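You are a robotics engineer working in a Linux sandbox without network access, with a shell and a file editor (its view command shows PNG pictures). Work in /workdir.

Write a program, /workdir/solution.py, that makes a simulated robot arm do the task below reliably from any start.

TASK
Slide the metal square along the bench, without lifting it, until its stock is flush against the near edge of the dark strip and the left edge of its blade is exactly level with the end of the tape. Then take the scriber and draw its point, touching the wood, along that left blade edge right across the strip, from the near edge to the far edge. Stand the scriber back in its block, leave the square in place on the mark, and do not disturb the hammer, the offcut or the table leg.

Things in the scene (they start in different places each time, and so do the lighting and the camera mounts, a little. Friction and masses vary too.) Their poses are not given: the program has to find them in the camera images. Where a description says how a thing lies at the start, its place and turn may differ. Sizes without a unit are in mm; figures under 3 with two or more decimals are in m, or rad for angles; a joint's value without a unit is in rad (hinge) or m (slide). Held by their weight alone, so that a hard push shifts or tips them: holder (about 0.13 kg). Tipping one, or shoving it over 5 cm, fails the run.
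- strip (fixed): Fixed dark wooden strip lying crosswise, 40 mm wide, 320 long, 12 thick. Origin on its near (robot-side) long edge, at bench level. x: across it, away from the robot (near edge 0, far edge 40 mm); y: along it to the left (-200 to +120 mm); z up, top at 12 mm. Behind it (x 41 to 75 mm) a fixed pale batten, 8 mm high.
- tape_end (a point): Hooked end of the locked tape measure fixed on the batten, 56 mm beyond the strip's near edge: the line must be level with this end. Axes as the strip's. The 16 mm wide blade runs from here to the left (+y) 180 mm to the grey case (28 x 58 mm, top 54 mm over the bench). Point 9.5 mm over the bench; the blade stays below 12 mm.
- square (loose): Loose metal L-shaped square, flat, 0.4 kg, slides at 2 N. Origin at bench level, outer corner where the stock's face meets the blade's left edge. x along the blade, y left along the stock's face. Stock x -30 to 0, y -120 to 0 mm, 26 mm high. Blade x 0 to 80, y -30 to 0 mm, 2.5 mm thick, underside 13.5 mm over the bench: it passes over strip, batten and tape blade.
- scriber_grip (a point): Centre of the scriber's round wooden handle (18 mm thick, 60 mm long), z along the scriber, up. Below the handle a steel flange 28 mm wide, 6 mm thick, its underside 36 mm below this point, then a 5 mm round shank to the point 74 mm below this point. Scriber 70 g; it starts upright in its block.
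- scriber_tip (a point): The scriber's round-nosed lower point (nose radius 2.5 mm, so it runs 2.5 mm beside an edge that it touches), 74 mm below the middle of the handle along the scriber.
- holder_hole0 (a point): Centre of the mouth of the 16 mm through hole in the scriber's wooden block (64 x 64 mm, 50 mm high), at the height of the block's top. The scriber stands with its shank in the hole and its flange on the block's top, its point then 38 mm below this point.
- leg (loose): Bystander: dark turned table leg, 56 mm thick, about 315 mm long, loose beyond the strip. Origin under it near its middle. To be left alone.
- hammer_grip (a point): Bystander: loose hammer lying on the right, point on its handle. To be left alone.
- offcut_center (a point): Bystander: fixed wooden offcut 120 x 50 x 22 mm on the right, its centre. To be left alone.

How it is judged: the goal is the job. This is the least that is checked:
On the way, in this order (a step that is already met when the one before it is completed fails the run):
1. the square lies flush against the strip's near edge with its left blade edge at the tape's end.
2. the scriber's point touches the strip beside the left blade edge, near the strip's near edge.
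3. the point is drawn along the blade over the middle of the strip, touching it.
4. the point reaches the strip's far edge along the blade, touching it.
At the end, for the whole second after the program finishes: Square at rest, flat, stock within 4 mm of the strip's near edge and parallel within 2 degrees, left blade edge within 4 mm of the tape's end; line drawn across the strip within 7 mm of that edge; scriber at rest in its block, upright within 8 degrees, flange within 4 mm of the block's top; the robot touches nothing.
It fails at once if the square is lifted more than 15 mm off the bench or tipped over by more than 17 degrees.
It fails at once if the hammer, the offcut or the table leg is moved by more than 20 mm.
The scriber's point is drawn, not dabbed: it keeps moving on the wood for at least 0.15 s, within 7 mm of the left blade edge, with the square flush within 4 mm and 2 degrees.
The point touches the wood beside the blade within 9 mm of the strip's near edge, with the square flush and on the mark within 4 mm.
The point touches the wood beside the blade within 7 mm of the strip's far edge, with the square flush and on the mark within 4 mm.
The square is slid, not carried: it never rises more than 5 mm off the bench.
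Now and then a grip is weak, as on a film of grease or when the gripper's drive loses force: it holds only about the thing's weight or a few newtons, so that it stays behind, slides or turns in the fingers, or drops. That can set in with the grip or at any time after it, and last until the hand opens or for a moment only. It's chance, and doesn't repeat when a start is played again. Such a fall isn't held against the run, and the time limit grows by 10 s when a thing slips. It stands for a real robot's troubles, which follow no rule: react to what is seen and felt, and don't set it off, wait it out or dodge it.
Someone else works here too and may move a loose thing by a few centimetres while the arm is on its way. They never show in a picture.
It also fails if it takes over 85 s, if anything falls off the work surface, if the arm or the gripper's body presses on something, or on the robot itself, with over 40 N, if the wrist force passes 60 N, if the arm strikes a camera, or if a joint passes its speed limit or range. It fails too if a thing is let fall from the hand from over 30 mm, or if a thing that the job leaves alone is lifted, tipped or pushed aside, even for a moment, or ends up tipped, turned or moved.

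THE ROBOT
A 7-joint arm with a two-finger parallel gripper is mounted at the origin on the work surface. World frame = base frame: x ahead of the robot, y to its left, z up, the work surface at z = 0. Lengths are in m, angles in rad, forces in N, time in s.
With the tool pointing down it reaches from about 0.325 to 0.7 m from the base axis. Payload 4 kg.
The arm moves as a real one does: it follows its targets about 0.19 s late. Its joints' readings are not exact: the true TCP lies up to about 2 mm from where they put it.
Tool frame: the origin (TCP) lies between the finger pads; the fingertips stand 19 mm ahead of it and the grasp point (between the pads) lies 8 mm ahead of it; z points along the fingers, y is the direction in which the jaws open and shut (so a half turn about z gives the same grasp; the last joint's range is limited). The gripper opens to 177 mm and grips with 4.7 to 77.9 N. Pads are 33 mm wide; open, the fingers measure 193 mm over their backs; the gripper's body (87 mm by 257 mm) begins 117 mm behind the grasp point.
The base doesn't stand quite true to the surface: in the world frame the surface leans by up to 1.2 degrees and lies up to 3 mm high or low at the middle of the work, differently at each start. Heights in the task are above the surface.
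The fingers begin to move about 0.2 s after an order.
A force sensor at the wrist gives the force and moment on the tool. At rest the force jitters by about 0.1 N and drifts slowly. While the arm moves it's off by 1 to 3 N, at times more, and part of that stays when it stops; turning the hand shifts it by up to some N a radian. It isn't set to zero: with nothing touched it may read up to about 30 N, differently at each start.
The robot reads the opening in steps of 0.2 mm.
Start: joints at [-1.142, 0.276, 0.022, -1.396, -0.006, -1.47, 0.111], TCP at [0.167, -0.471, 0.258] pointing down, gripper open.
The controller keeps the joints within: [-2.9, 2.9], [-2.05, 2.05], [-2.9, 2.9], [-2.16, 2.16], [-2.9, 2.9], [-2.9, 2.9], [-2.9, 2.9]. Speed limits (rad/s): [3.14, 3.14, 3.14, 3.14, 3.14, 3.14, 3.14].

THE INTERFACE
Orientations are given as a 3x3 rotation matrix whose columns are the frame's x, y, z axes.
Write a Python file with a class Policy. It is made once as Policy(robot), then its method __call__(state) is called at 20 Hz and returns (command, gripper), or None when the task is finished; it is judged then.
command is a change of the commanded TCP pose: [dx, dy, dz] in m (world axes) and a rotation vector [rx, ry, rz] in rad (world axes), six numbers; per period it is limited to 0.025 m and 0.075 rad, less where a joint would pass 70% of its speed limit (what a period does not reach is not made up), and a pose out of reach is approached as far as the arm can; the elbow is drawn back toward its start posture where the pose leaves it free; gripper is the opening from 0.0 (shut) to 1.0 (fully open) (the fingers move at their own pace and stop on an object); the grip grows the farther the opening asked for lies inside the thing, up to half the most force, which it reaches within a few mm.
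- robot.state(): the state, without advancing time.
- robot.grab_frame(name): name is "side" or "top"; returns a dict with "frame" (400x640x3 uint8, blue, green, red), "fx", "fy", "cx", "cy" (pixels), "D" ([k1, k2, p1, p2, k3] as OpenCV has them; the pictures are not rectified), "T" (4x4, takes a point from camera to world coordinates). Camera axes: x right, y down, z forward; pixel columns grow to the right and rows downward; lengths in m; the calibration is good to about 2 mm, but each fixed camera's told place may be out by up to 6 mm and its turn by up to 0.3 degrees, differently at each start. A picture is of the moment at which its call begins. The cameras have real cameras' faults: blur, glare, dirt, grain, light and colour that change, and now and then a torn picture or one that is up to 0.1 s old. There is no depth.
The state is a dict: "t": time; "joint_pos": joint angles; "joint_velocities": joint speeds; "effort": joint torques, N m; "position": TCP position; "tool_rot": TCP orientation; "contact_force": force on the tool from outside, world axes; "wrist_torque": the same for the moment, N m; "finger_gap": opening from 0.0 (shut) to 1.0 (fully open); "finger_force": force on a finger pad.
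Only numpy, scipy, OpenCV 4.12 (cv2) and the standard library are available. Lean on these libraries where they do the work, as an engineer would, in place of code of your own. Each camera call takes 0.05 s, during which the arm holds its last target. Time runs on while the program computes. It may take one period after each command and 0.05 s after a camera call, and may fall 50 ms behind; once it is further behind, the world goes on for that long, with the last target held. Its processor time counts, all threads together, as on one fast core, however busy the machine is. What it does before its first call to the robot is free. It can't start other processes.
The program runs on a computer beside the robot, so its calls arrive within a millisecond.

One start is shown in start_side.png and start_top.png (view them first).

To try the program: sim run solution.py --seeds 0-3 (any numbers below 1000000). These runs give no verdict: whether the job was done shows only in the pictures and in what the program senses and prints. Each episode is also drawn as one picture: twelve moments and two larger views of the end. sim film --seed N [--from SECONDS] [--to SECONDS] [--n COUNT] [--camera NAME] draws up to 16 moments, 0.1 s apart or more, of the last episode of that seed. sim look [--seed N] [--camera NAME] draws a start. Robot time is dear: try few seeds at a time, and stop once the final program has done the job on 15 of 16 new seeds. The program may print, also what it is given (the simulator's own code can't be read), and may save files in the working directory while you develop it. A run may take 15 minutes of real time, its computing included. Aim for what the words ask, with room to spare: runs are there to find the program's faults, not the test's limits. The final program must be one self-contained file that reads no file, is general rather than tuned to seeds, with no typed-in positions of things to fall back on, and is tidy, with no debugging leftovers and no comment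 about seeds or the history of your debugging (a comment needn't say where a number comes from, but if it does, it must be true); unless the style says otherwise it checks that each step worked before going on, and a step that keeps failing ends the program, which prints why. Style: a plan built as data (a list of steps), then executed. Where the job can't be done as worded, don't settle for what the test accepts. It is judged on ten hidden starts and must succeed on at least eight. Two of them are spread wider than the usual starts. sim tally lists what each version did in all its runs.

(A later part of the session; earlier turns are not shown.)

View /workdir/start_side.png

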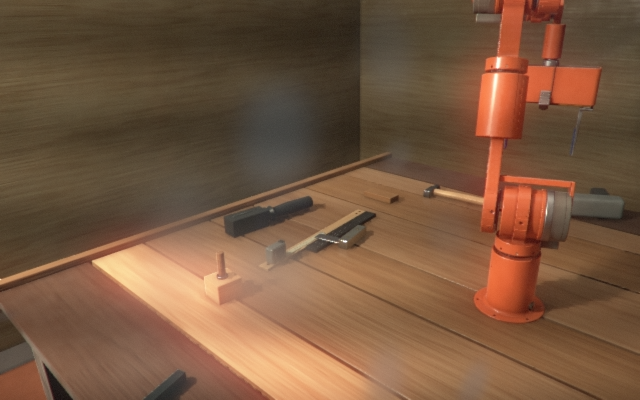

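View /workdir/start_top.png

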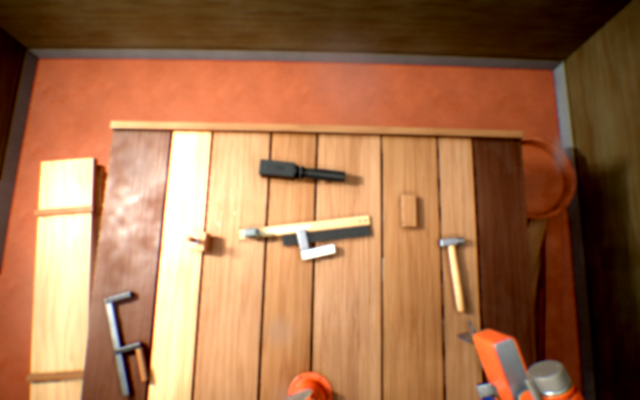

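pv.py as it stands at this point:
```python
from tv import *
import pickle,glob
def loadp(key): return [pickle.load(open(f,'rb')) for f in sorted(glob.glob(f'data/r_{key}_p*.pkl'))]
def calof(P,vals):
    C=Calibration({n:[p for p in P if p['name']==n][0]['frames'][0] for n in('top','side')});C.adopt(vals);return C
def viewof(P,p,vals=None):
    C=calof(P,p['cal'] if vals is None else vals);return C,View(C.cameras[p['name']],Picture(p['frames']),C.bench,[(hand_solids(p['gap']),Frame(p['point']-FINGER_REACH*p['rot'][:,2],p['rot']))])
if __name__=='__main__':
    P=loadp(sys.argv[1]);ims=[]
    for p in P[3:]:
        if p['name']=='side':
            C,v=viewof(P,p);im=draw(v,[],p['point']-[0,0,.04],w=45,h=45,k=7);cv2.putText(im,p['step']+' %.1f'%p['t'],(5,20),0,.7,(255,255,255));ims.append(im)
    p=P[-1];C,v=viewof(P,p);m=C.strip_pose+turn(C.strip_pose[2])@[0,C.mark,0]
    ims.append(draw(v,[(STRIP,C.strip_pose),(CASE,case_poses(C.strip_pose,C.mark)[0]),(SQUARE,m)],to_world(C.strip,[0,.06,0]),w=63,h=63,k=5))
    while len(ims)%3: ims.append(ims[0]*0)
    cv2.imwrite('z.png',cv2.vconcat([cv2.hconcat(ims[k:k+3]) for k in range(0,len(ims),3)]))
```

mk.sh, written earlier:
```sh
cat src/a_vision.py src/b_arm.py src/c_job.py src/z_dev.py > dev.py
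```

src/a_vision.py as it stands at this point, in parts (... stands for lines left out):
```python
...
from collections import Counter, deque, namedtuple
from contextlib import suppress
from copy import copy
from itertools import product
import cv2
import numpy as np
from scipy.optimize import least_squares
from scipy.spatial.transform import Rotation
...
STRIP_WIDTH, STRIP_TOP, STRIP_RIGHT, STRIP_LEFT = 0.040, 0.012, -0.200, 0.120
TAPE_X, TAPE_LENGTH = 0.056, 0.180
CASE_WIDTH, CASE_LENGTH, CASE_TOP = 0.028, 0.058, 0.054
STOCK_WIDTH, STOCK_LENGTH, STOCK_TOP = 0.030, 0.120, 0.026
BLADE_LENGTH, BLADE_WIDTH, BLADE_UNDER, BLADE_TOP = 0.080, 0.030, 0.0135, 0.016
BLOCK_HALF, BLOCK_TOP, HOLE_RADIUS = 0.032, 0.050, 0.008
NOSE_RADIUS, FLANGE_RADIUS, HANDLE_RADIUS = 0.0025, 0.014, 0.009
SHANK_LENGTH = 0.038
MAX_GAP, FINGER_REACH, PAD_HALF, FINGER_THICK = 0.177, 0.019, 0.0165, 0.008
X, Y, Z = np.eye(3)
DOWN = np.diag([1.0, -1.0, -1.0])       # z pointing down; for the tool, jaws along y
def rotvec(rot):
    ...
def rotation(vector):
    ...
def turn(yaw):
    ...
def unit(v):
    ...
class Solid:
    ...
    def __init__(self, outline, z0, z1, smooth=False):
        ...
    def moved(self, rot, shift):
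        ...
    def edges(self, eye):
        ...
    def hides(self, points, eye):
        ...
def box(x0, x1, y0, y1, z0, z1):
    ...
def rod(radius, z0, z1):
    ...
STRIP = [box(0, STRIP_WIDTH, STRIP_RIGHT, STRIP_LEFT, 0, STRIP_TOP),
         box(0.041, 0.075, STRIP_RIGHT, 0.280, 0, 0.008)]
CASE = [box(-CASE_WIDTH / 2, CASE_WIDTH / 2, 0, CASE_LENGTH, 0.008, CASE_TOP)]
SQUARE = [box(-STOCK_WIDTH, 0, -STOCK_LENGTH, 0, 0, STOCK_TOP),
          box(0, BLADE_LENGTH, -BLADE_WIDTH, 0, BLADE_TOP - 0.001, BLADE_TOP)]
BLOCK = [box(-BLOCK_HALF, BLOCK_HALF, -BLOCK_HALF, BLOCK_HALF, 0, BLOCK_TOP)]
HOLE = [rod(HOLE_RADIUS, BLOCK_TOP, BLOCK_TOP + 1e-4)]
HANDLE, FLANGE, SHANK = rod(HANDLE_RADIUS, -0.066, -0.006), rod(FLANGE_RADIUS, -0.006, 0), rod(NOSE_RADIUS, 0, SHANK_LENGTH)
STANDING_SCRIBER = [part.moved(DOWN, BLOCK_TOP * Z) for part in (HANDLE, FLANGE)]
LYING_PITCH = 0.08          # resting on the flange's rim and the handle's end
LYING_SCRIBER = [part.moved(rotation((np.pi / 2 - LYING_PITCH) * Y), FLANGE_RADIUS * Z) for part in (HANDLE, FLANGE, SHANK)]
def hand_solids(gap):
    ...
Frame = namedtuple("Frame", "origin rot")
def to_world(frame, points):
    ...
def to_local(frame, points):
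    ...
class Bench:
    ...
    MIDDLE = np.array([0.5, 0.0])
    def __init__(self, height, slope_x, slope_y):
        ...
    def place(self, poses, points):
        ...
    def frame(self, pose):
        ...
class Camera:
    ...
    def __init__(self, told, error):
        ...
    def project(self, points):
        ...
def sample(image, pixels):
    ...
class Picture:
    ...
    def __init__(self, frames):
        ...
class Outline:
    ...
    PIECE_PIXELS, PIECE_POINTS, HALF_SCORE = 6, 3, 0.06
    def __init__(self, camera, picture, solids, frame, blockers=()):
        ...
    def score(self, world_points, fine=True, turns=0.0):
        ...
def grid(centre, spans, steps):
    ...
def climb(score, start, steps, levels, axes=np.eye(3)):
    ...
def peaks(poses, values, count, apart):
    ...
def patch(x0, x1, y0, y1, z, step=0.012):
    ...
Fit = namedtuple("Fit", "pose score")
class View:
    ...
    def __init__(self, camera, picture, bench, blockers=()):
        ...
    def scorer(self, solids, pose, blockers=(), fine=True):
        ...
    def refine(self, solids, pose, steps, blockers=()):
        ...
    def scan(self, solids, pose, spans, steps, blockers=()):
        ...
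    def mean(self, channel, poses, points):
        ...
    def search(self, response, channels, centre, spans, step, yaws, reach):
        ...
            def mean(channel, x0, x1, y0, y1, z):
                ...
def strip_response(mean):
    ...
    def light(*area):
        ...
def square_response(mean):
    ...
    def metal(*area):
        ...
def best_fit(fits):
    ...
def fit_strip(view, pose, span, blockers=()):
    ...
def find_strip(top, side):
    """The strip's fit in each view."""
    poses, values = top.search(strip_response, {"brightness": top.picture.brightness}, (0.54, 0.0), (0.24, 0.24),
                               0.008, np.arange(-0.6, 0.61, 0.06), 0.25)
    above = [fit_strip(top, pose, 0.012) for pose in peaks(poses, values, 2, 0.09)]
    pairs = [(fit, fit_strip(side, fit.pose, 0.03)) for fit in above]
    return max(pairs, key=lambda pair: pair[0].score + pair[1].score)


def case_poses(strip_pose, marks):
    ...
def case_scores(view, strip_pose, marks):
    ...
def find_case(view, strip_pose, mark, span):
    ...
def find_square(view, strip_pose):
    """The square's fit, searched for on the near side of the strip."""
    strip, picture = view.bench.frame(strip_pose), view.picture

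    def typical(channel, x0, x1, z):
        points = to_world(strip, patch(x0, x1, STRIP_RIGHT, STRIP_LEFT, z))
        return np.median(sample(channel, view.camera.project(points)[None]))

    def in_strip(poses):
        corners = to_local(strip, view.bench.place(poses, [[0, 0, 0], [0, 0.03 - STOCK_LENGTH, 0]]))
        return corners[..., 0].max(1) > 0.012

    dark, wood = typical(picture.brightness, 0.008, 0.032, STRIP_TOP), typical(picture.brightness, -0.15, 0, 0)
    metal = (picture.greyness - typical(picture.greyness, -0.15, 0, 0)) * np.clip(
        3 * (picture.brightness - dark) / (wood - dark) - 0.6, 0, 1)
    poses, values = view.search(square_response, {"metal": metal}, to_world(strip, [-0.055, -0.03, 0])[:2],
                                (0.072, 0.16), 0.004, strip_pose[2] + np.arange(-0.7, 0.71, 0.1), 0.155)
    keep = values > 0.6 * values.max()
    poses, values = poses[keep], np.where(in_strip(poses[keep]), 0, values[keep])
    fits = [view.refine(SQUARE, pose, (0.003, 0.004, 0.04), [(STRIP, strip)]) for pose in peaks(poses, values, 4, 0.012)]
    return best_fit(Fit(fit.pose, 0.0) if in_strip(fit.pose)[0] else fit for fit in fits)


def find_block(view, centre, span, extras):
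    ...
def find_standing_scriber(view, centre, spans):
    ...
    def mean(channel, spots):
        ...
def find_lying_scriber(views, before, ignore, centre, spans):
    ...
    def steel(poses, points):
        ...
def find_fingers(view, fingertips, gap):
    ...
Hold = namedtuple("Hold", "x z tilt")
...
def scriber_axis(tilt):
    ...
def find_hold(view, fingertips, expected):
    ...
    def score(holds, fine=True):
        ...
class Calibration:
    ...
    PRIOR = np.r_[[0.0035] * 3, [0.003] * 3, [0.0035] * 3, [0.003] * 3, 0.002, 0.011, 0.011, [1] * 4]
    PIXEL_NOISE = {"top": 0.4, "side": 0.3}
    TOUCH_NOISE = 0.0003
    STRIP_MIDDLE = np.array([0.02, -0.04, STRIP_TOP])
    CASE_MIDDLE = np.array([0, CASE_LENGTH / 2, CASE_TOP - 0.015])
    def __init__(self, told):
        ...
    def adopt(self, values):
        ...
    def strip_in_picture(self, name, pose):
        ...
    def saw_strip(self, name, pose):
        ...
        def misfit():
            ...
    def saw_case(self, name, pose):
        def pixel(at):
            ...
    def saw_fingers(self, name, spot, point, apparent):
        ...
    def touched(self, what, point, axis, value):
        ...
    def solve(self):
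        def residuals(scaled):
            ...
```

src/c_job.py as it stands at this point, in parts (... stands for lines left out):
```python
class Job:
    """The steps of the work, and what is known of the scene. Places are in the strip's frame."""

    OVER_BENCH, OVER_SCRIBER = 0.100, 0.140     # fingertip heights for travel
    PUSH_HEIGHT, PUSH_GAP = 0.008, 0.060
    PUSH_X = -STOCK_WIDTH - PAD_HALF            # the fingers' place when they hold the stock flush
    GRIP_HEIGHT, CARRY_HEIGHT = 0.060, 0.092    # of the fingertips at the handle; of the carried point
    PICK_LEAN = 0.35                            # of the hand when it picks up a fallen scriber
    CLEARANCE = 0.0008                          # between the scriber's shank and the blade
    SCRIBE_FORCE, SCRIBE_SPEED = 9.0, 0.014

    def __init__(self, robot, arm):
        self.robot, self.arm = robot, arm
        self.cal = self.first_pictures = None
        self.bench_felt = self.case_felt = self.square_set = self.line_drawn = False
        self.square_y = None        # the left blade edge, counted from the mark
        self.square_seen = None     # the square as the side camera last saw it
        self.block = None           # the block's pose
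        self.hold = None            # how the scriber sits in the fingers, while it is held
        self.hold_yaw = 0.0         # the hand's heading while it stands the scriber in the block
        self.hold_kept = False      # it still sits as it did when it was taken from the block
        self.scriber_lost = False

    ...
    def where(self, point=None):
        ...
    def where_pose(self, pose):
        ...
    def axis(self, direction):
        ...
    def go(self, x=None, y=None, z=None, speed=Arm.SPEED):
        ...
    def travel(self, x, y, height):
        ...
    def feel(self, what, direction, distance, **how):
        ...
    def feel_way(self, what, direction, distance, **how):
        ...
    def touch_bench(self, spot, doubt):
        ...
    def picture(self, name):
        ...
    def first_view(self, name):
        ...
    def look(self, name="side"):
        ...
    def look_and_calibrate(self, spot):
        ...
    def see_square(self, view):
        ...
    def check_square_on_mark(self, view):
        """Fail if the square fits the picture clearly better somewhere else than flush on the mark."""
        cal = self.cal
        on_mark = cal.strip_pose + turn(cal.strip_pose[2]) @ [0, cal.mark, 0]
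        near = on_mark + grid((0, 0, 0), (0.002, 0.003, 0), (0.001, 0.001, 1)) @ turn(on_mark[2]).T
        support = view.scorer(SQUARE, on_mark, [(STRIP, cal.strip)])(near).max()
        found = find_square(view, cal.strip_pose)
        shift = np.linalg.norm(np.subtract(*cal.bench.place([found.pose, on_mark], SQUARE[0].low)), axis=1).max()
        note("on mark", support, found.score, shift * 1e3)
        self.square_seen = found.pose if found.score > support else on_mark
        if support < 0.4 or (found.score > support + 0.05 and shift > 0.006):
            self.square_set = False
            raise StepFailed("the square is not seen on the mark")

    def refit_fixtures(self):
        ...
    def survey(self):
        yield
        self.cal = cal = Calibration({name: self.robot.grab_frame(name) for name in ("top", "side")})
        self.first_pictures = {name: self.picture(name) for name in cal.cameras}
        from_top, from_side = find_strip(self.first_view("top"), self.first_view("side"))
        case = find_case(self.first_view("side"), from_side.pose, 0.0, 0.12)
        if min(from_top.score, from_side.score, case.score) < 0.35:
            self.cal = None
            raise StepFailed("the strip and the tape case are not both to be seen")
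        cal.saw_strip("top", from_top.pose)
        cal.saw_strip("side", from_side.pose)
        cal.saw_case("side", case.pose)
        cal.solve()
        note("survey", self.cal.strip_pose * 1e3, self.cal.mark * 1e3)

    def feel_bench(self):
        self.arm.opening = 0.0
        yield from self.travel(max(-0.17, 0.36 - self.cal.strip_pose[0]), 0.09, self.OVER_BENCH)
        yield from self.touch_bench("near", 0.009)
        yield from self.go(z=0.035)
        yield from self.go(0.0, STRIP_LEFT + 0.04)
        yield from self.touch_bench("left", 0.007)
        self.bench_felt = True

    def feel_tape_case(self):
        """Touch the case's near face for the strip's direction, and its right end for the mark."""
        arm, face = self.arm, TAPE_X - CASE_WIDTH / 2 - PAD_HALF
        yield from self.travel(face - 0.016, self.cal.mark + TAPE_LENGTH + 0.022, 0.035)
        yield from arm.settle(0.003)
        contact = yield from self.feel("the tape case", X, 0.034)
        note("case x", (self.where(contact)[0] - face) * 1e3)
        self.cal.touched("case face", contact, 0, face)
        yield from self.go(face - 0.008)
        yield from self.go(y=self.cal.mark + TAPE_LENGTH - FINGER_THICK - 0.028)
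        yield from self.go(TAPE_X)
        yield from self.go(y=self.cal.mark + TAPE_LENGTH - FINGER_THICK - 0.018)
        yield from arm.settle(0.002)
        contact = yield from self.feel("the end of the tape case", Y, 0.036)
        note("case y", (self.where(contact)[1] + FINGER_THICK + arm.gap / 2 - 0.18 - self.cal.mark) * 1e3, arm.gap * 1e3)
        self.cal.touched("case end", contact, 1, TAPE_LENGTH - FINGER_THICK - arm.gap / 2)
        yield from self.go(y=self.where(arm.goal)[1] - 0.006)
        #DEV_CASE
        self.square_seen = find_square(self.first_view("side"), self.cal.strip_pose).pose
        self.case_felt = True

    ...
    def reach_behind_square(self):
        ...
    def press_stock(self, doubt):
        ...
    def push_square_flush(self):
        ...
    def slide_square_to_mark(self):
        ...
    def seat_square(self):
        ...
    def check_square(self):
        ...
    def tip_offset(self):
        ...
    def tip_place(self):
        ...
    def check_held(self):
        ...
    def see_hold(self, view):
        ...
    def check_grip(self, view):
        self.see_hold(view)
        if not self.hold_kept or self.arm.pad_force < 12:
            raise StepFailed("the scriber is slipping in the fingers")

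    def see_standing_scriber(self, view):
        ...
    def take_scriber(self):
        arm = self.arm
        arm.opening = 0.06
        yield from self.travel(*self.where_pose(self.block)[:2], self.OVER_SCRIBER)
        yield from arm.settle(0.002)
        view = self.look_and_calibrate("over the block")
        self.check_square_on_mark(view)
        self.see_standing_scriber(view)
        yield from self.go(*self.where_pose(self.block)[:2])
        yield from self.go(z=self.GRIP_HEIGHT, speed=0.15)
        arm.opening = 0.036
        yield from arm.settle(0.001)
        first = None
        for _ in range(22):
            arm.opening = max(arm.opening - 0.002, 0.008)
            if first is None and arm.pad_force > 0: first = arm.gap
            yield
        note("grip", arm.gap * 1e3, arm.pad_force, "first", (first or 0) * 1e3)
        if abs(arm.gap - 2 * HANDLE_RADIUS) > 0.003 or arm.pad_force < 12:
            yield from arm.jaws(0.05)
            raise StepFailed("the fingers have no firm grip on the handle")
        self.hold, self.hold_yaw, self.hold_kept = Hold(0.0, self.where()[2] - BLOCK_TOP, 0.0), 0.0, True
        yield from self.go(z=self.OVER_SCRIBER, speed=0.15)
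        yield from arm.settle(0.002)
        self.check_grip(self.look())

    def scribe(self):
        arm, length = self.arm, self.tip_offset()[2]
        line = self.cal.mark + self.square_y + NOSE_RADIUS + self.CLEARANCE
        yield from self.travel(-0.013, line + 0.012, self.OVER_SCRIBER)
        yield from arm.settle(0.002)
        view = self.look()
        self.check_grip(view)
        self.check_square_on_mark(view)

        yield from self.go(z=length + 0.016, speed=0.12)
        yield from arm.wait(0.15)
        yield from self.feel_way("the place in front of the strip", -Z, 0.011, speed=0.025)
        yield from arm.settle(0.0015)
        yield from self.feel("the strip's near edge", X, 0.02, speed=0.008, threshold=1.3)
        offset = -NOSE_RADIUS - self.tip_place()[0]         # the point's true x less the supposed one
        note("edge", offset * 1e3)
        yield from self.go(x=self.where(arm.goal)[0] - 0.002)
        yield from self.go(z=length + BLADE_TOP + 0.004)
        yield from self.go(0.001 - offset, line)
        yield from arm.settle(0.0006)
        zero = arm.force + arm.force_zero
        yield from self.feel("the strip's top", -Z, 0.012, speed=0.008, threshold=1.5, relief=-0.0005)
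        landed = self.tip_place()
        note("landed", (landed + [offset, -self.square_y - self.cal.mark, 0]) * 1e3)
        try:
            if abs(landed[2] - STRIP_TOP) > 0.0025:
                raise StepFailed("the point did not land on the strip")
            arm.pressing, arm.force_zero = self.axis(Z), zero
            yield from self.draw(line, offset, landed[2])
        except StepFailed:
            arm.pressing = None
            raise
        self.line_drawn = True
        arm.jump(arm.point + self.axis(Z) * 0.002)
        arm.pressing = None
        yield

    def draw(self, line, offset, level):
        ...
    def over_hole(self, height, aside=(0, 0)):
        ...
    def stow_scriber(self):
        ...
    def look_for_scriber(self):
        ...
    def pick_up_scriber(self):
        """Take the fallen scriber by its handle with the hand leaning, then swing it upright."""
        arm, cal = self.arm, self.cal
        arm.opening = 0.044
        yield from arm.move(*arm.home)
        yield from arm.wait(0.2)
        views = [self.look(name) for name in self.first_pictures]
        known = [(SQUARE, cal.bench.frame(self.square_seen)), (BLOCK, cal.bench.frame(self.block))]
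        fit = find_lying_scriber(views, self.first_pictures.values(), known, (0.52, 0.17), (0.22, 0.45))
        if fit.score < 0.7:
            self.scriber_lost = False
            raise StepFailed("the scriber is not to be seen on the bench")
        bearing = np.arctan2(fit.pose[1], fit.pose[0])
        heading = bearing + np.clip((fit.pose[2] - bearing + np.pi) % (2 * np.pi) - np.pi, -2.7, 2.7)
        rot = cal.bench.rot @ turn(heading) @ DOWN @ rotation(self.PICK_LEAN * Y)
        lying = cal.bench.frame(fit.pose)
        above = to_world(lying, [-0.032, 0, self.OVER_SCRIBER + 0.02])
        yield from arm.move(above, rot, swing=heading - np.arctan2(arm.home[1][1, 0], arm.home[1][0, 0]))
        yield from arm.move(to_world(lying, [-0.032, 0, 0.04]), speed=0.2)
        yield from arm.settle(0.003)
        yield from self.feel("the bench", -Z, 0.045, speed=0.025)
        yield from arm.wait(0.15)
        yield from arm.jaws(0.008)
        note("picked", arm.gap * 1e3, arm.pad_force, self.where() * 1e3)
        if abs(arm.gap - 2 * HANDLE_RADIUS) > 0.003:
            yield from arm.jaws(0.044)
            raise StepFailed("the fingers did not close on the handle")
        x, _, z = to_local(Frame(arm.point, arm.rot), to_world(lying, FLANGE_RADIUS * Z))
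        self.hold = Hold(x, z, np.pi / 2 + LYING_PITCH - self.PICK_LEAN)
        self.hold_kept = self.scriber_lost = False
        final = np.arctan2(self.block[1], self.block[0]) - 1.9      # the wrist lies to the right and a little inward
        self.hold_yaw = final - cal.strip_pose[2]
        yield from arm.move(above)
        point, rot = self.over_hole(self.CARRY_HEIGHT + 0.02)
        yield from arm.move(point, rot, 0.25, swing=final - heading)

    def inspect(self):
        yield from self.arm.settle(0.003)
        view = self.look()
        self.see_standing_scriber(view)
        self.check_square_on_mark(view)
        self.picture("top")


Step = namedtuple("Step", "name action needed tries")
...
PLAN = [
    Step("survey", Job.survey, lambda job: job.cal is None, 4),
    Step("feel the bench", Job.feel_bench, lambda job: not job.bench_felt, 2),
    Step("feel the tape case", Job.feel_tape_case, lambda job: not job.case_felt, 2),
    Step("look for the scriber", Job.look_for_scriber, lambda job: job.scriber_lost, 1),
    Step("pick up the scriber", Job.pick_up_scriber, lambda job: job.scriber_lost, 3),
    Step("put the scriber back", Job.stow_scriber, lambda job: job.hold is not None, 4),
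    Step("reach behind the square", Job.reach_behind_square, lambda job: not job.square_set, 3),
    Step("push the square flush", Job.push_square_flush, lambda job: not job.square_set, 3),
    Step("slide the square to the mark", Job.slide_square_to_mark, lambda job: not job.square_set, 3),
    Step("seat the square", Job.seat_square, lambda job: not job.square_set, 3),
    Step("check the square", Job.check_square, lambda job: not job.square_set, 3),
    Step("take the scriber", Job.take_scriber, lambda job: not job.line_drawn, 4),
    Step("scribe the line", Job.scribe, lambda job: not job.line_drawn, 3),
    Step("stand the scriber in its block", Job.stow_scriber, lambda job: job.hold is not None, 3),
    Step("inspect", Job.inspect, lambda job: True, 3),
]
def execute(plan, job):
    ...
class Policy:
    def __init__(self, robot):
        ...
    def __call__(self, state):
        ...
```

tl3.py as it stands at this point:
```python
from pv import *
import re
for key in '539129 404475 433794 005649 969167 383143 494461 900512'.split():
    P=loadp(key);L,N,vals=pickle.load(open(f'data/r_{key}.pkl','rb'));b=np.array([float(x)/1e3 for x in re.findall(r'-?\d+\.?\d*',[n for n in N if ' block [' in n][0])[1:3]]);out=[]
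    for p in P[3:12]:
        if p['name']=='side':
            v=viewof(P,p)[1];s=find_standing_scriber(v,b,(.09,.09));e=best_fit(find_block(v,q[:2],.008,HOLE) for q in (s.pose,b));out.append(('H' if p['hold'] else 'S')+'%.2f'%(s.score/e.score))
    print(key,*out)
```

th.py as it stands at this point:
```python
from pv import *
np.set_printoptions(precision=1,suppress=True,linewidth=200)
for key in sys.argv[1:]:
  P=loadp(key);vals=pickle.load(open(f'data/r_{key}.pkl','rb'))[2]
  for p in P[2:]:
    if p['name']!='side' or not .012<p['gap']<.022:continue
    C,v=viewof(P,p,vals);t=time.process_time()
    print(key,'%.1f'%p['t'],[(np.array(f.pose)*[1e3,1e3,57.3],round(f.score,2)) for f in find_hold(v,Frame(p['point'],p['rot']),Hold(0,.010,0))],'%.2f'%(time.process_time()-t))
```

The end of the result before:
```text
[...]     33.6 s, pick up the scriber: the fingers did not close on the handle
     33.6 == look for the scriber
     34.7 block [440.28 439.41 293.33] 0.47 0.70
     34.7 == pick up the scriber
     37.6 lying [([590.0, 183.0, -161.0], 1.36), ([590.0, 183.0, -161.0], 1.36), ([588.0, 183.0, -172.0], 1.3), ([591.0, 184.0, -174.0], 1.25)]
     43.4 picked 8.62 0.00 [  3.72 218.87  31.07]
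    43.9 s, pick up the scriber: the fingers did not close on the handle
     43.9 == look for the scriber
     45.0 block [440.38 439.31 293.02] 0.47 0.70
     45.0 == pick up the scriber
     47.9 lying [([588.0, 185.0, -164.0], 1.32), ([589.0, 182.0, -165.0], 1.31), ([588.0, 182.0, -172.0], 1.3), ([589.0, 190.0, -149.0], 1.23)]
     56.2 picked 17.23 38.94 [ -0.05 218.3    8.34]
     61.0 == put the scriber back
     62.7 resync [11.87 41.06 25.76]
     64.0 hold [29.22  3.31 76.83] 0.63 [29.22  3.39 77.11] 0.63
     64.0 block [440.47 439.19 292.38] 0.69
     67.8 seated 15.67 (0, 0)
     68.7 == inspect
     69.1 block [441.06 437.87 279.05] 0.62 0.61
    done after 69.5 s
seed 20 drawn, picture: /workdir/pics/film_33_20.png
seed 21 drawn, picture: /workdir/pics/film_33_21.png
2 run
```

```bash
cd /workdir; sim film --seed 21 --from 26 --to 70 --n 16 --camera side; python3 - <<'E'
import pickle,numpy as np
np.set_printoptions(precision=1,suppress=True,linewidth=200)
L,N,c=pickle.load(open('/workdir/data/r_035914.pkl','rb'))
for a in L[((L[:,0]>29.5)&(L[:,0]<33))|((L[:,0]>56)&(L[:,0]<63))][::4]: print('%.2f'%a[0],a[1:4]*1e3,(a[4:7]-a[1:4])*1e3,a[7:10],a[12],a[22:].round(2).tolist())
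E
```

```text
picture: /workdir/pics/part_0_21.png
29.52 [620.5 190.2 124.7] [  1.2   3.9 -48.1] [-0.1  0.1  0.2] 0.0 [0.41, 1.09, 0.24, -0.35, -0.33, -2.07, 2.82]
29.72 [619.2 190.5  86. ] [  2.1   3.2 -43.5] [ 0.8 -1.4 -1.4] 0.0 [0.41, 1.07, 0.19, -0.5, -0.27, -1.94, 2.84]
29.92 [617.9 189.9  54.5] [  3.3   3.7 -14.4] [ 0.  -0.1 -0.3] 0.0 [0.41, 1.07, 0.16, -0.58, -0.24, -1.85, 2.85]
30.12 [619.4 189.   47.2] [ 1.8  4.6 -7.2] [-0.2 -1.1  0. ] 0.0 [0.4, 1.07, 0.15, -0.6, -0.24, -1.83, 2.85]
30.32 [619.9 188.8  44.2] [ 1.3  4.9 -4.2] [ 0.1 -0.2 -0. ] 0.0 [0.4, 1.08, 0.15, -0.6, -0.24, -1.83, 2.85]
30.52 [620.3 188.8  43.5] [ 0.9  4.8 -3.5] [ 0.2 -0.2  0.3] 0.0 [0.4, 1.08, 0.15, -0.6, -0.23, -1.83, 2.85]
30.72 [620.6 188.8  43.3] [ 0.6  4.9 -3.3] [-0.1 -0.1  0.2] 0.0 [0.4, 1.08, 0.15, -0.6, -0.23, -1.83, 2.85]
30.92 [620.6 188.6  43.1] [ 0.7  5.  -3.1] [ 0.1 -0.3  0.2] 0.0 [0.4, 1.08, 0.14, -0.6, -0.23, -1.83, 2.85]
31.12 [620.  188.8  42.3] [ 1.1  4.2 -2. ] [0.1 0.1 0.5] 0.0 [0.4, 1.08, 0.14, -0.6, -0.23, -1.83, 2.85]
31.32 [620.4 191.2  39.4] [0.8 2.4 0.7] [ 0.2 -0.2 -0. ] 0.0 [0.41, 1.09, 0.13, -0.58, -0.21, -1.83, 2.86]
31.52 [621.  194.5  39.6] [ 0.2 -0.9  0.5] [-0. -0. -0.] 0.0 [0.42, 1.1, 0.12, -0.56, -0.2, -1.84, 2.87]
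31.72 [620.3 196.6  39.8] [ 0.9 -2.9 -1.1] [-0.2  0.7  0.3] 0.0 [0.42, 1.1, 0.11, -0.56, -0.2, -1.84, 2.87]
31.92 [620.7 194.5  38.3] [ 0.5 -1.  -4.5] [-0.2  0.   0.2] 0.0 [0.42, 1.1, 0.11, -0.56, -0.2, -1.84, 2.87]
32.12 [621.3 193.8  35.1] [-0.3 -0.3 -6.3] [0.1 0.8 0. ] 0.0 [0.42, 1.1, 0.11, -0.57, -0.19, -1.83, 2.87]
32.32 [620.8 193.1  29.2] [ 0.2  0.4 -5.4] [-1.7  0.4  1.7] 0.8046037787607929 [0.42, 1.1, 0.1, -0.58, -0.19, -1.81, 2.87]
32.52 [619.8 193.8  24.9] [ 1.3 -0.4  3.9] [-1.8  0.1  2.2] 1.4186495143803768 [0.42, 1.11, 0.1, -0.59, -0.19, -1.81, 2.87]
32.72 [620.5 194.2  27.6] [ 0.5 -0.7  1.2] [-1.4  0.3 -0.8] 0.9400077379541472 [0.42, 1.11, 0.1, -0.58, -0.18, -1.81, 2.87]
32.92 [621.1 194.   28.4] [-0.  -0.5  0.4] [ 0.4 -0.1 -0.4] 0.0 [0.42, 1.11, 0.1, -0.58, -0.19, -1.82, 2.87]
56.12 [618.3 191.1   8.5] [ 0.3  2.8 -1.3] [-0.8 -0.7  0.2] 0.6917028967291117 [0.18, 1.06, 0.39, -0.68, -0.17, -1.76, -2.57]
56.32 [617.7 190.8   8.4] [ 1.1  3.4 12.2] [0.2 0.2 0.4] 38.941295742988586 [0.18, 1.06, 0.38, -0.68, -0.16, -1.76, -2.57]
56.52 [616.2 192.3  17. ] [ 3.6  2.6 63.6] [-0.6 -0.6 -2.9] 38.93624424934387 [0.19, 1.06, 0.38, -0.66, -0.15, -1.79, -2.58]
56.72 [618.7 192.3  69.4] [ 2.   3.4 74.6] [ 0.  -1.6 -0.8] 38.936328291893005 [0.2, 1.05, 0.39, -0.54, -0.16, -1.92, -2.57]
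56.92 [623.  194.9 132.7] [-2.1  1.  27.3] [0.  1.3 0.6] 38.93690764904022 [0.23, 1.08, 0.5, -0.29, -0.27, -2.12, -2.57]
57.12 [619.2 198.1 148.8] [-1.5  2.3 11.5] [-0.3 -0.4 -1.2] 38.936355113983154 [0.22, 1.08, 0.7, -0.22, -0.45, -2.21, -2.55]
57.32 [619.2 198.5 151.8] [-10.5  14.3   9.5] [ 0.4  1.  -0.5] 38.93511772155762 [0.16, 0.99, 0.65, -0.43, -0.35, -2.08, -2.45]
57.52 [611.6 208.3 154.8] [-12.7  17.9   7.5] [ 0.2 -0.5 -0.2] 38.93377661705017 [0.14, 0.85, 0.54, -0.7, -0.21, -1.86, -2.26]
57.72 [601.1 219.4 155.6] [-12.   20.3   7.8] [ 0.   1.1 -1.2] 38.93291652202606 [0.17, 0.73, 0.43, -0.91, -0.14, -1.67, -2.03]
57.92 [590.4 232.4 156.3] [-11.1  20.7   8.1] [-1.3 -0.6 -0.7] 38.93417537212372 [0.25, 0.65, 0.33, -1.03, -0.12, -1.56, -1.78]
58.12 [579.2 247.4 157. ] [-9.7 19.2  8.4] [-0.1 -0.8 -0.8] 38.933603167533875 [0.36, 0.62, 0.25, -1.08, -0.14, -1.51, -1.51]
58.32 [566.3 266.8 159.3] [-6.6 13.2  7.1] [-1.5  1.2  1.5] 38.933454751968384 [0.47, 0.63, 0.19, -1.07, -0.17, -1.53, -1.23]
58.52 [556.9 279.5 160.5] [-7.  14.   6.9] [ 0.3  0.2 -0.4] 38.9336621761322 [0.56, 0.69, 0.14, -0.98, -0.2, -1.62, -0.97]
58.72 [547.5 293.3 161.6] [-7.4 13.6  6.8] [-1.   0.6  1.1] 38.93363893032074 [0.61, 0.79, 0.12, -0.82, -0.21, -1.77, -0.73]
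58.92 [539.9 306.4 163.9] [-9.7 14.   5.6] [-0.4  0.2  0.6] 38.934853076934814 [0.64, 0.94, 0.14, -0.55, -0.23, -1.99, -0.51]
59.12 [534.4 320.2 163.1] [-13.9  13.6   7.4] [-0.1  2.1 -0.2] 38.93684506416321 [0.64, 1.07, 0.36, -0.29, -0.43, -2.21, -0.38]
59.32 [527.9 318.4 155.7] [-17.2  28.9  15.8] [-0.5  0.2 -0.3] 38.93705427646637 [0.58, 1.11, 0.76, -0.25, -0.77, -2.32, -0.29]
59.52 [521.2 315.6 147.6] [-20.3  45.1  24.9] [ 0.4 -0.9  0.6] 38.93621385097504 [0.51, 1.14, 1.19, -0.27, -1.13, -2.4, -0.2]
59.72 [504.1 318.4 141.3] [-13.   55.8  32.2] [-0.3 -0.3 -1.1] 38.93490135669708 [0.43, 1.19, 1.58, -0.29, -1.39, -2.49, -0.05]
59.92 [484.6 322.1 138.5] [-3.3 65.5 36.1] [-0.7  0.3  0.2] 38.93402874469757 [0.37, 1.23, 1.78, -0.29, -1.4, -2.55, 0.22]
60.12 [472.  329.4 138.9] [-0.5 71.7 36.7] [0.5 1.8 1.5] 38.93379628658295 [0.35, 1.24, 1.81, -0.17, -1.29, -2.57, 0.41]
60.32 [460.5 341.6 139.5] [ 1.2 73.  37.2] [0.8 0.  0.4] 38.93457770347595 [0.41, 1.24, 1.72, 0.09, -1.19, -2.58, 0.49]
60.52 [447.8 358.1 141. ] [ 4.1 69.9 36.6] [0.4 0.1 0.2] 38.93428444862366 [0.48, 1.25, 1.64, 0.38, -1.09, -2.6, 0.53]
60.72 [436.9 372.2 142.1] [ 6.1 68.1 36.5] [ 0.8  1.3 -0.3] 38.934229016304016 [0.55, 1.26, 1.59, 0.67, -1.03, -2.62, 0.57]
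60.92 [428.2 383.2 142.9] [11.4 61.6 36. ] [-0.2 -1.8  0.6] 38.93674314022064 [0.61, 1.28, 1.56, 0.94, -0.99, -2.63, 0.6]
61.12 [422.8 389.8 143.9] [17.  55.1 45.1] [-0.1  0.  -0.5] 38.938132524490356 [0.64, 1.28, 1.54, 1.07, -0.95, -2.64, 0.62]
61.32 [423.2 393.8 149.7] [16.2 50.8 17.3] [0.  0.4 0.8] 38.938504457473755 [0.65, 1.28, 1.53, 1.08, -0.91, -2.65, 0.67]
61.52 [424.1 393.5 139.3] [15.3 51.  19.6] [ 0.   0.2 -0.9] 38.93856883049011 [0.65, 1.31, 1.51, 1.1, -0.88, -2.65, 0.68]
61.72 [424.1 393.6 128.5] [15.3 51.  30.4] [-0.1  0.5 -0.2] 38.938472270965576 [0.65, 1.34, 1.5, 1.11, -0.85, -2.65, 0.68]
61.92 [425.9 396.1 129. ] [13.5 48.4 29.9] [-0.3 -0.2 -0. ] 38.938432931900024 [0.65, 1.34, 1.49, 1.11, -0.82, -2.65, 0.71]
62.12 [426.3 398.4 130. ] [13.1 46.1 28.9] [0.  0.  0.2] 38.93853485584259 [0.65, 1.34, 1.49, 1.11, -0.8, -2.66, 0.75]
62.32 [426.8 400.3 131.1] [12.6 44.2 27.8] [-0.2 -0.   0.2] 38.938515186309814 [0.65, 1.35, 1.48, 1.11, -0.78, -2.66, 0.78]
62.52 [427.2 402.1 132.3] [12.2 42.4 26.6] [ 0.1  0.1 -0. ] 38.93862783908844 [0.65, 1.35, 1.48, 1.12, -0.76, -2.66, 0.81]
62.72 [427.6 403.9 133.4] [0.3 0.9 0.6] [-0.1  0.5 -0.2] 38.93835425376892 [0.66, 1.35, 1.48, 1.13, -0.74, -2.66, 0.84]
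62.92 [428.2 405.7 134.9] [ 2.9 10.1  6. ] [ 0.2 -0.8  1. ] 38.938164710998535 [0.66, 1.35, 1.48, 1.14, -0.72, -2.66, 0.87]
```

View /workdir/pics/part_0_21.png

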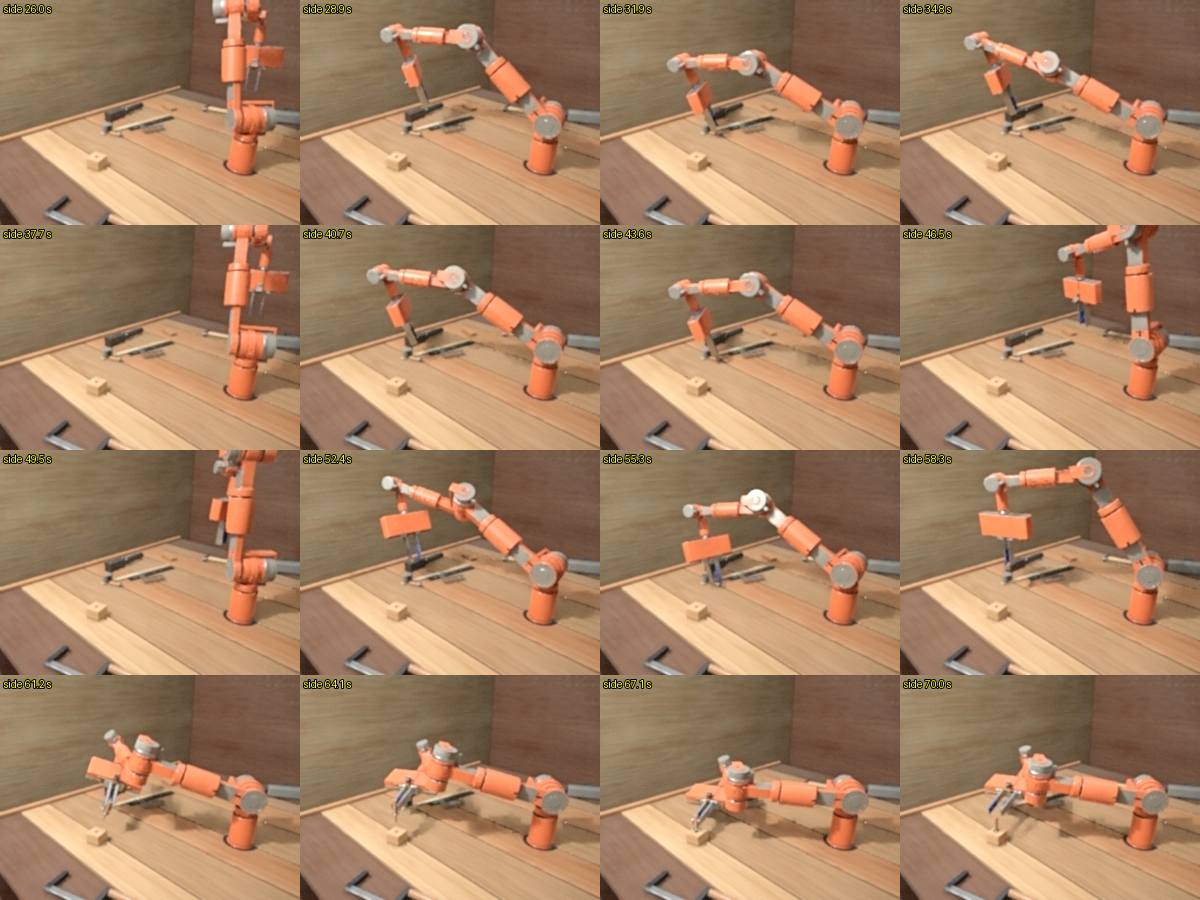

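```bash
cd /workdir; python3 - <<'E'
def rep(a,b):
    global s
    assert a in s,a
    s=s.replace(a,b)
def between(a,b,new):
    global s
    i=s.index(a);j=s.index(b,i);s=s[:i]+new+s[j:]
s=open('src/a_vision.py').read()
rep("to_world(strip, [-0.055, -0.03, 0])[:2],\n                                (0.072, 0.16)","to_world(strip, [-0.065, -0.03, 0])[:2],\n                                (0.084, 0.184)")
rep("(0.54, 0.0), (0.24, 0.24)","(0.54, 0.0), (0.24, 0.28)")
open('src/a_vision.py','w').write(s)
s=open('src/c_job.py').read()
between("        rot = cal.bench.rot @ turn(heading)","        yield from arm.settle(0.003)\n        yield from self.feel(\"the bench\", -Z, 0.045",'''        upright = cal.bench.rot @ turn(heading) @ DOWN
        lying = cal.bench.frame(fit.pose)
        above = to_world(lying, [-0.032, 0, self.OVER_SCRIBER + 0.01])
        yield from arm.move(above, upright, swing=heading - np.arctan2(arm.home[1][1, 0], arm.home[1][0, 0]))
        yield from arm.move(to_world(lying, [-0.032, 0, 0.045]), upright @ rotation(self.PICK_LEAN * Y), 0.15)
''')
rep("-Z, 0.045, speed=0.025)","-Z, 0.05, speed=0.025, threshold=3.5)")
between("        yield from arm.move(above)\n","    def inspect",'''        yield from arm.move(arm.goal + 0.02 * Z)
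        yield from arm.move(above, upright, 0.2)
        point, rot = self.over_hole(self.CARRY_HEIGHT + 0.01)
        yield from arm.move(point, cal.bench.rot @ turn(final) @ DOWN, swing=final - heading)
        yield from arm.move(point, rot)

''')
rep('''        note("survey",''','''        self.square_seen = find_square(self.first_view("side"), cal.strip_pose).pose
        note("survey",''')
rep('''        self.square_seen = find_square(self.first_view("side"), self.cal.strip_pose).pose
        self.case_felt''','''        self.case_felt''')
rep("        #DEV_CASE\n","")
rep('''        yield from self.travel(max(-0.17, 0.36 - self.cal.strip_pose[0]), 0.09, self.OVER_BENCH)''','''        clear = self.where_pose(self.square_seen)[1] + 0.075        # left of the square
        yield from self.travel(max(-0.17, 0.36 - self.cal.strip_pose[0]), max(0.11, clear), self.OVER_BENCH)''')
rep("self.go(0.0, STRIP_LEFT + 0.04)","self.go(0.0, max(STRIP_LEFT + 0.04, clear))")
s=s.replace("pad_force < 12","pad_force < self.FIRM_GRIP")
rep("    PICK_LEAN =","    FIRM_GRIP = 30.0\n    PICK_LEAN =")
rep("if abs(landed[2] - STRIP_TOP) > 0.0025:","if not -0.004 < landed[2] - STRIP_TOP < 0.0022:")
rep("support + 0.05 and","support + 0.08 and")
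open('src/c_job.py','w').write(s)
E
cat > tm.py <<'E'
from pv import *
for key in '539129 404475 433794 005649 969167 383143 494461 900512'.split():
    P=loadp(key);L,N,vals=pickle.load(open(f'data/r_{key}.pkl','rb'));p=[p for p in P if 'check' in p['step']][0];C,v=viewof(P,p,vals);f=find_square(v,C.strip_pose);o=[]
    for d in ((0,0,0),(0,.008,0),(0,-.008,0),(0,.015,0),(0,-.015,0),(0,.03,0),(0,-.03,0),(.008,0,0),(.02,0,0),(0,0,.1)):
        m=C.strip_pose+turn(C.strip_pose[2])@(np.array([0,C.mark,0])+d);near=m+grid((0,0,0),(.002,.003,0),(.001,.001,1))@turn(m[2]).T
        o.append('%.2f'%(f.score-v.scorer(SQUARE,m,[(STRIP,C.strip)])(near).max()))
    print(key,*o)
E
python3 tm.py; sh mk.sh; sim run dev.py --seeds 100-103 | grep -v "=="
```

```text
539129 0.02 0.03 0.06 0.15 0.18 0.25 0.18 0.17 0.21 0.08
404475 0.01 0.05 0.01 0.16 0.09 0.20 0.23 0.13 0.18 0.07
433794 0.01 0.00 0.13 0.11 0.18 0.19 0.15 0.13 0.13 0.07
005649 -0.00 0.01 0.14 0.17 0.16 0.19 0.13 0.13 0.22 0.06
969167 -0.06 -0.00 -0.06 0.08 0.13 0.11 0.12 -0.08 0.06 -0.02
383143 0.02 0.05 0.08 0.17 0.22 0.24 0.20 0.11 0.16 0.07
494461 -0.04 -0.01 -0.01 0.08 0.16 0.15 0.10 0.11 0.07 0.06
900512 0.03 0.06 0.05 0.15 0.24 0.19 0.26 0.04 0.14 0.05
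seed 100: ran (74.79 s, 1.34 s of it while the program computed)
  peaks (forces smoothed over 0.04 s; joint_speed as a share of its limit): {'wrist_N': 19.58, 'joint_speed': 0.46}
  printed:
      0.3 survey [496.69 -21.88 132.96] -19.66
    key 546866
      4.3 bench 4.30
      6.7 bench 0.77
      9.2 case x 3.10
     13.1 case y 5.64 0.47
     15.1 square -45.00 49.96 0.29 0.69
     17.0 bench -0.54
     19.7 press -1.37 -0.15
     19.8 refit [ 0.29  0.13  0.48 -0.04 -0.25 -0.43  2.   -0.13  0.61 -1.95 -0.2  -2.22 -1.13  1.03  2.21 -0.34] [  1.71  -6.95  -2.49 498.37 -24.02 133.11 -10.81]
     24.5 caged -0.08 119.68 26.43
     26.9 press -0.21 0.34
     28.2 fingers [-0.7 -0.7 -0. ] 0.71
     28.2 on mark 0.68 0.69 4.49
     30.4 fingers [1.05 0.7  0.  ] 0.67
     30.4 on mark 0.68 0.69 4.13
     30.4 block [ 601.39  360.06 1247.78] 0.69 0.68
     33.1 grip 17.23 38.95 first 21.15
     34.2 hold [-1.   12.97 -1.15] 0.55 [ 0.75  9.47 -6.45] 0.56
     36.2 hold [-1.75 12.22  0.  ] 0.72 [-1.75 12.22  0.  ] 0.72
     36.2 on mark 0.69 0.70 4.10
     40.1 edge -2.31
     42.2 landed [ 0.94  3.34 15.05]
    42.2 s, scribe the line: the point did not land on the strip
     44.4 hold [ 4.75  8.97 -1.86] 0.52 [ 1.25 13.22  2.15] 0.52
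     44.4 block [ 600.09  360.67 1231.11] 0.72
     48.2 seated 15.75 (0, 0)
     49.7 fingers [ 0.35  0.35 -0.  ] 0.65
     49.7 on mark 0.69 0.70 3.76
     49.7 block [ 601.21  359.53 1241.43] 0.68 0.67
     52.4 grip 17.23 38.95 first 19.11
     53.5 hold [-2.25  8.19  1.15] 0.60 [-2.25  8.19  0.86] 0.60
     55.5 hold [-2.    8.94 -0.72] 0.71 [-1.75  8.94 -1.29] 0.71
     55.5 on mark 0.69 0.71 4.12
     59.6 edge -3.41
     62.1 landed [ 1.02  3.22 11.31]
     65.4 far edge 39.10
     67.7 hold [-0.25  9.44 -6.16] 0.51 [-0.25  9.44 -6.45] 0.51
     67.7 block [ 600.66  360.66 1234.45] 0.73
     71.6 seated 11.97 (0, 0)
     73.1 block [ 600.85  359.8  1237.78] 0.69 0.67
     73.1 on mark 0.69 0.70 4.19
    done after 73.4 s
seed 101: ran (54.88 s, 1.18 s of it while the program computed)
  peaks (forces smoothed over 0.04 s; joint_speed as a share of its limit): {'wrist_N': 17.43, 'joint_speed': 0.33}
  printed:
      0.4 survey [570.47  -7.5   39.95] 19.53
    key 877858
      5.3 bench -3.80
      7.8 bench 1.92
     10.4 case x 0.83
     13.9 case y 4.52 0.47
     15.9 square -44.22 52.56 11.36 0.71
     17.9 bench -0.73
     20.5 press -1.51 0.14
     20.7 refit [-0.35  0.12  0.19 -0.    0.01 -0.19  1.07  0.32  0.25 -0.93  0.23  0.09 -0.94  0.18  1.34 -0.85] [ -2.29  20.18  -7.54 570.95  -7.99  35.6   24.82]
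     25.3 caged 0.35 119.68 26.26
     27.8 press -0.00 0.43
     29.1 fingers [-0.   0.7  0. ] 0.78
     29.1 on mark 0.65 0.68 7.65
     31.1 fingers [ 1.4  2.1 -0. ] 0.75
     31.1 on mark 0.66 0.69 6.60
     31.1 block [563.53 366.3  339.05] 0.69 0.71
     33.7 grip 17.23 38.95 first 23.18
     34.8 hold [2.   8.29 3.15] 0.70 [2.   8.29 3.01] 0.70
     36.5 hold [4.   9.79 2.72] 0.69 [ 4.75 10.29  6.02] 0.69
     36.5 on mark 0.66 0.68 7.24
     39.8 edge 2.85
     42.3 landed [ 1.06  3.25 11.59]
     45.6 far edge 39.01
     47.8 hold [3.5  9.54 0.86] 0.68 [3.5  9.54 0.86] 0.68
     47.8 block [563.45 365.98 316.35] 0.73
     51.7 seated 12.00 (0, 0)
     53.1 block [563.57 367.28 346.35] 0.68 0.68
     53.1 on mark 0.65 0.68 6.82
    done after 53.5 s
seed 102: ran (55.39 s, 1.24 s of it while the program computed)
  peaks (forces smoothed over 0.04 s; joint_speed as a share of its limit): {'wrist_N': 19.71, 'joint_speed': 0.34}
  printed:
      0.4 survey [484.96 -84.69 -81.31] -21.69
    key 383938
      4.7 bench -0.19
      7.1 bench 0.83
      9.3 case x -2.33
     12.5 case y -1.15 0.47
     14.5 square -33.63 51.78 -15.09 0.57
     16.7 bench -0.99
     19.7 press -1.51 -0.08
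     19.8 refit [ 0.36  0.19  0.22 -0.01 -0.54 -0.26 -0.2   0.15 -0.24  0.16 -0.02 -1.2   0.09  0.11  0.03  0.32] [  0.19   5.91   6.34 481.93 -84.3  -82.81 -21.63]
     24.4 caged -0.36 119.68 26.16
     26.9 press -0.06 0.08
     28.2 fingers [-1.4 -0.7  0. ] 0.76
     28.2 on mark 0.56 0.35 97.51
     30.4 fingers [2.1 1.4 0. ] 0.72
     30.4 on mark 0.57 0.28 100.62
     30.4 block [535.19 321.63 339.68] 0.68 0.65
     33.1 grip 17.23 38.94 first 17.39
     34.2 hold [ 1.    9.95 -1.58] 0.71 [ 1.    9.95 -1.72] 0.71
     36.2 hold [ 2.5   9.45 -0.86] 0.71 [ 2.5   9.45 -0.86] 0.71
     36.2 on mark 0.56 0.42 68.07
     39.8 edge -0.58
     42.5 landed [1.   3.21 9.75]
     45.8 far edge 40.44
     48.2 hold [-1.    8.95  3.15] 0.74 [ 1.5   9.95 -0.86] 0.73
     48.2 block [536.22 320.92 346.67] 0.72
     52.2 seated 11.96 (0, 0)
     53.6 block [535.86 320.6  340.  ] 0.68 0.65
     53.6 on mark 0.56 0.42 67.48
    done after 54.0 s
seed 103: ran (56.52 s, 1.17 s of it while the program computed)
  peaks (forces smoothed over 0.04 s; joint_speed as a share of its limit): {'wrist_N': 17.36, 'joint_speed': 0.31}
  printed:
      0.4 survey [576.99 -76.72 145.02] -50.49
    key 284070
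      4.9 bench -2.86
      7.7 bench 1.07
     10.2 case x 0.54
     12.8 case y -12.91 0.47
     14.9 square -35.87 15.07 -2.20 0.65
     16.9 bench -0.51
     19.5 press -0.27 -0.28
     19.7 refit [-0.24  0.2  -0.   -0.11 -0.04 -0.03 -0.61  0.15 -0.22  0.6   0.35  0.24  0.44 -1.21 -0.08 -0.1 ] [ -1.79  11.24   0.82 578.14 -82.8  142.29 -56.69]
     23.6 caged -0.11 119.68 29.06
     26.1 press -0.14 -0.96
     27.4 fingers [ 2.8 -2.8  0. ] 0.73
     27.4 on mark 0.71 0.70 13.05
     30.6 fingers [ 1.05 -0.7  -0.  ] 0.79
     30.6 on mark 0.73 0.75 5.75
     30.6 block [ 563.79  333.27 1427.78] 0.70 0.68
     33.2 grip 17.23 38.95 first 19.11
     34.4 hold [-2.75  7.87  2.44] 0.72 [-2.75  7.87  2.58] 0.72
     36.3 hold [-1.    9.37 -1.15] 0.74 [-1.    9.37 -1.29] 0.74
     36.3 on mark 0.72 0.70 13.84
     40.2 edge -2.71
     43.4 landed [ 1.01  3.18 11.2 ]
     46.8 far edge 39.97
     49.2 hold [-2.25  8.12  1.15] 0.67 [ 2.25  7.12 -8.59] 0.72
     49.2 block [ 562.6   333.82 1418.1 ] 0.75
     53.3 seated 12.03 (0, 0)
     54.8 block [ 562.58  333.69 1424.45] 0.70 0.68
     54.8 on mark 0.74 0.75 4.33
    done after 55.1 s
seed 100 drawn, picture: /workdir/pics/film_37_100.png
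seed 101 drawn, picture: /workdir/pics/film_37_101.png
seed 102 drawn, picture: /workdir/pics/film_37_102.png
seed 103 drawn, picture: /workdir/pics/film_37_103.png
4 run
```

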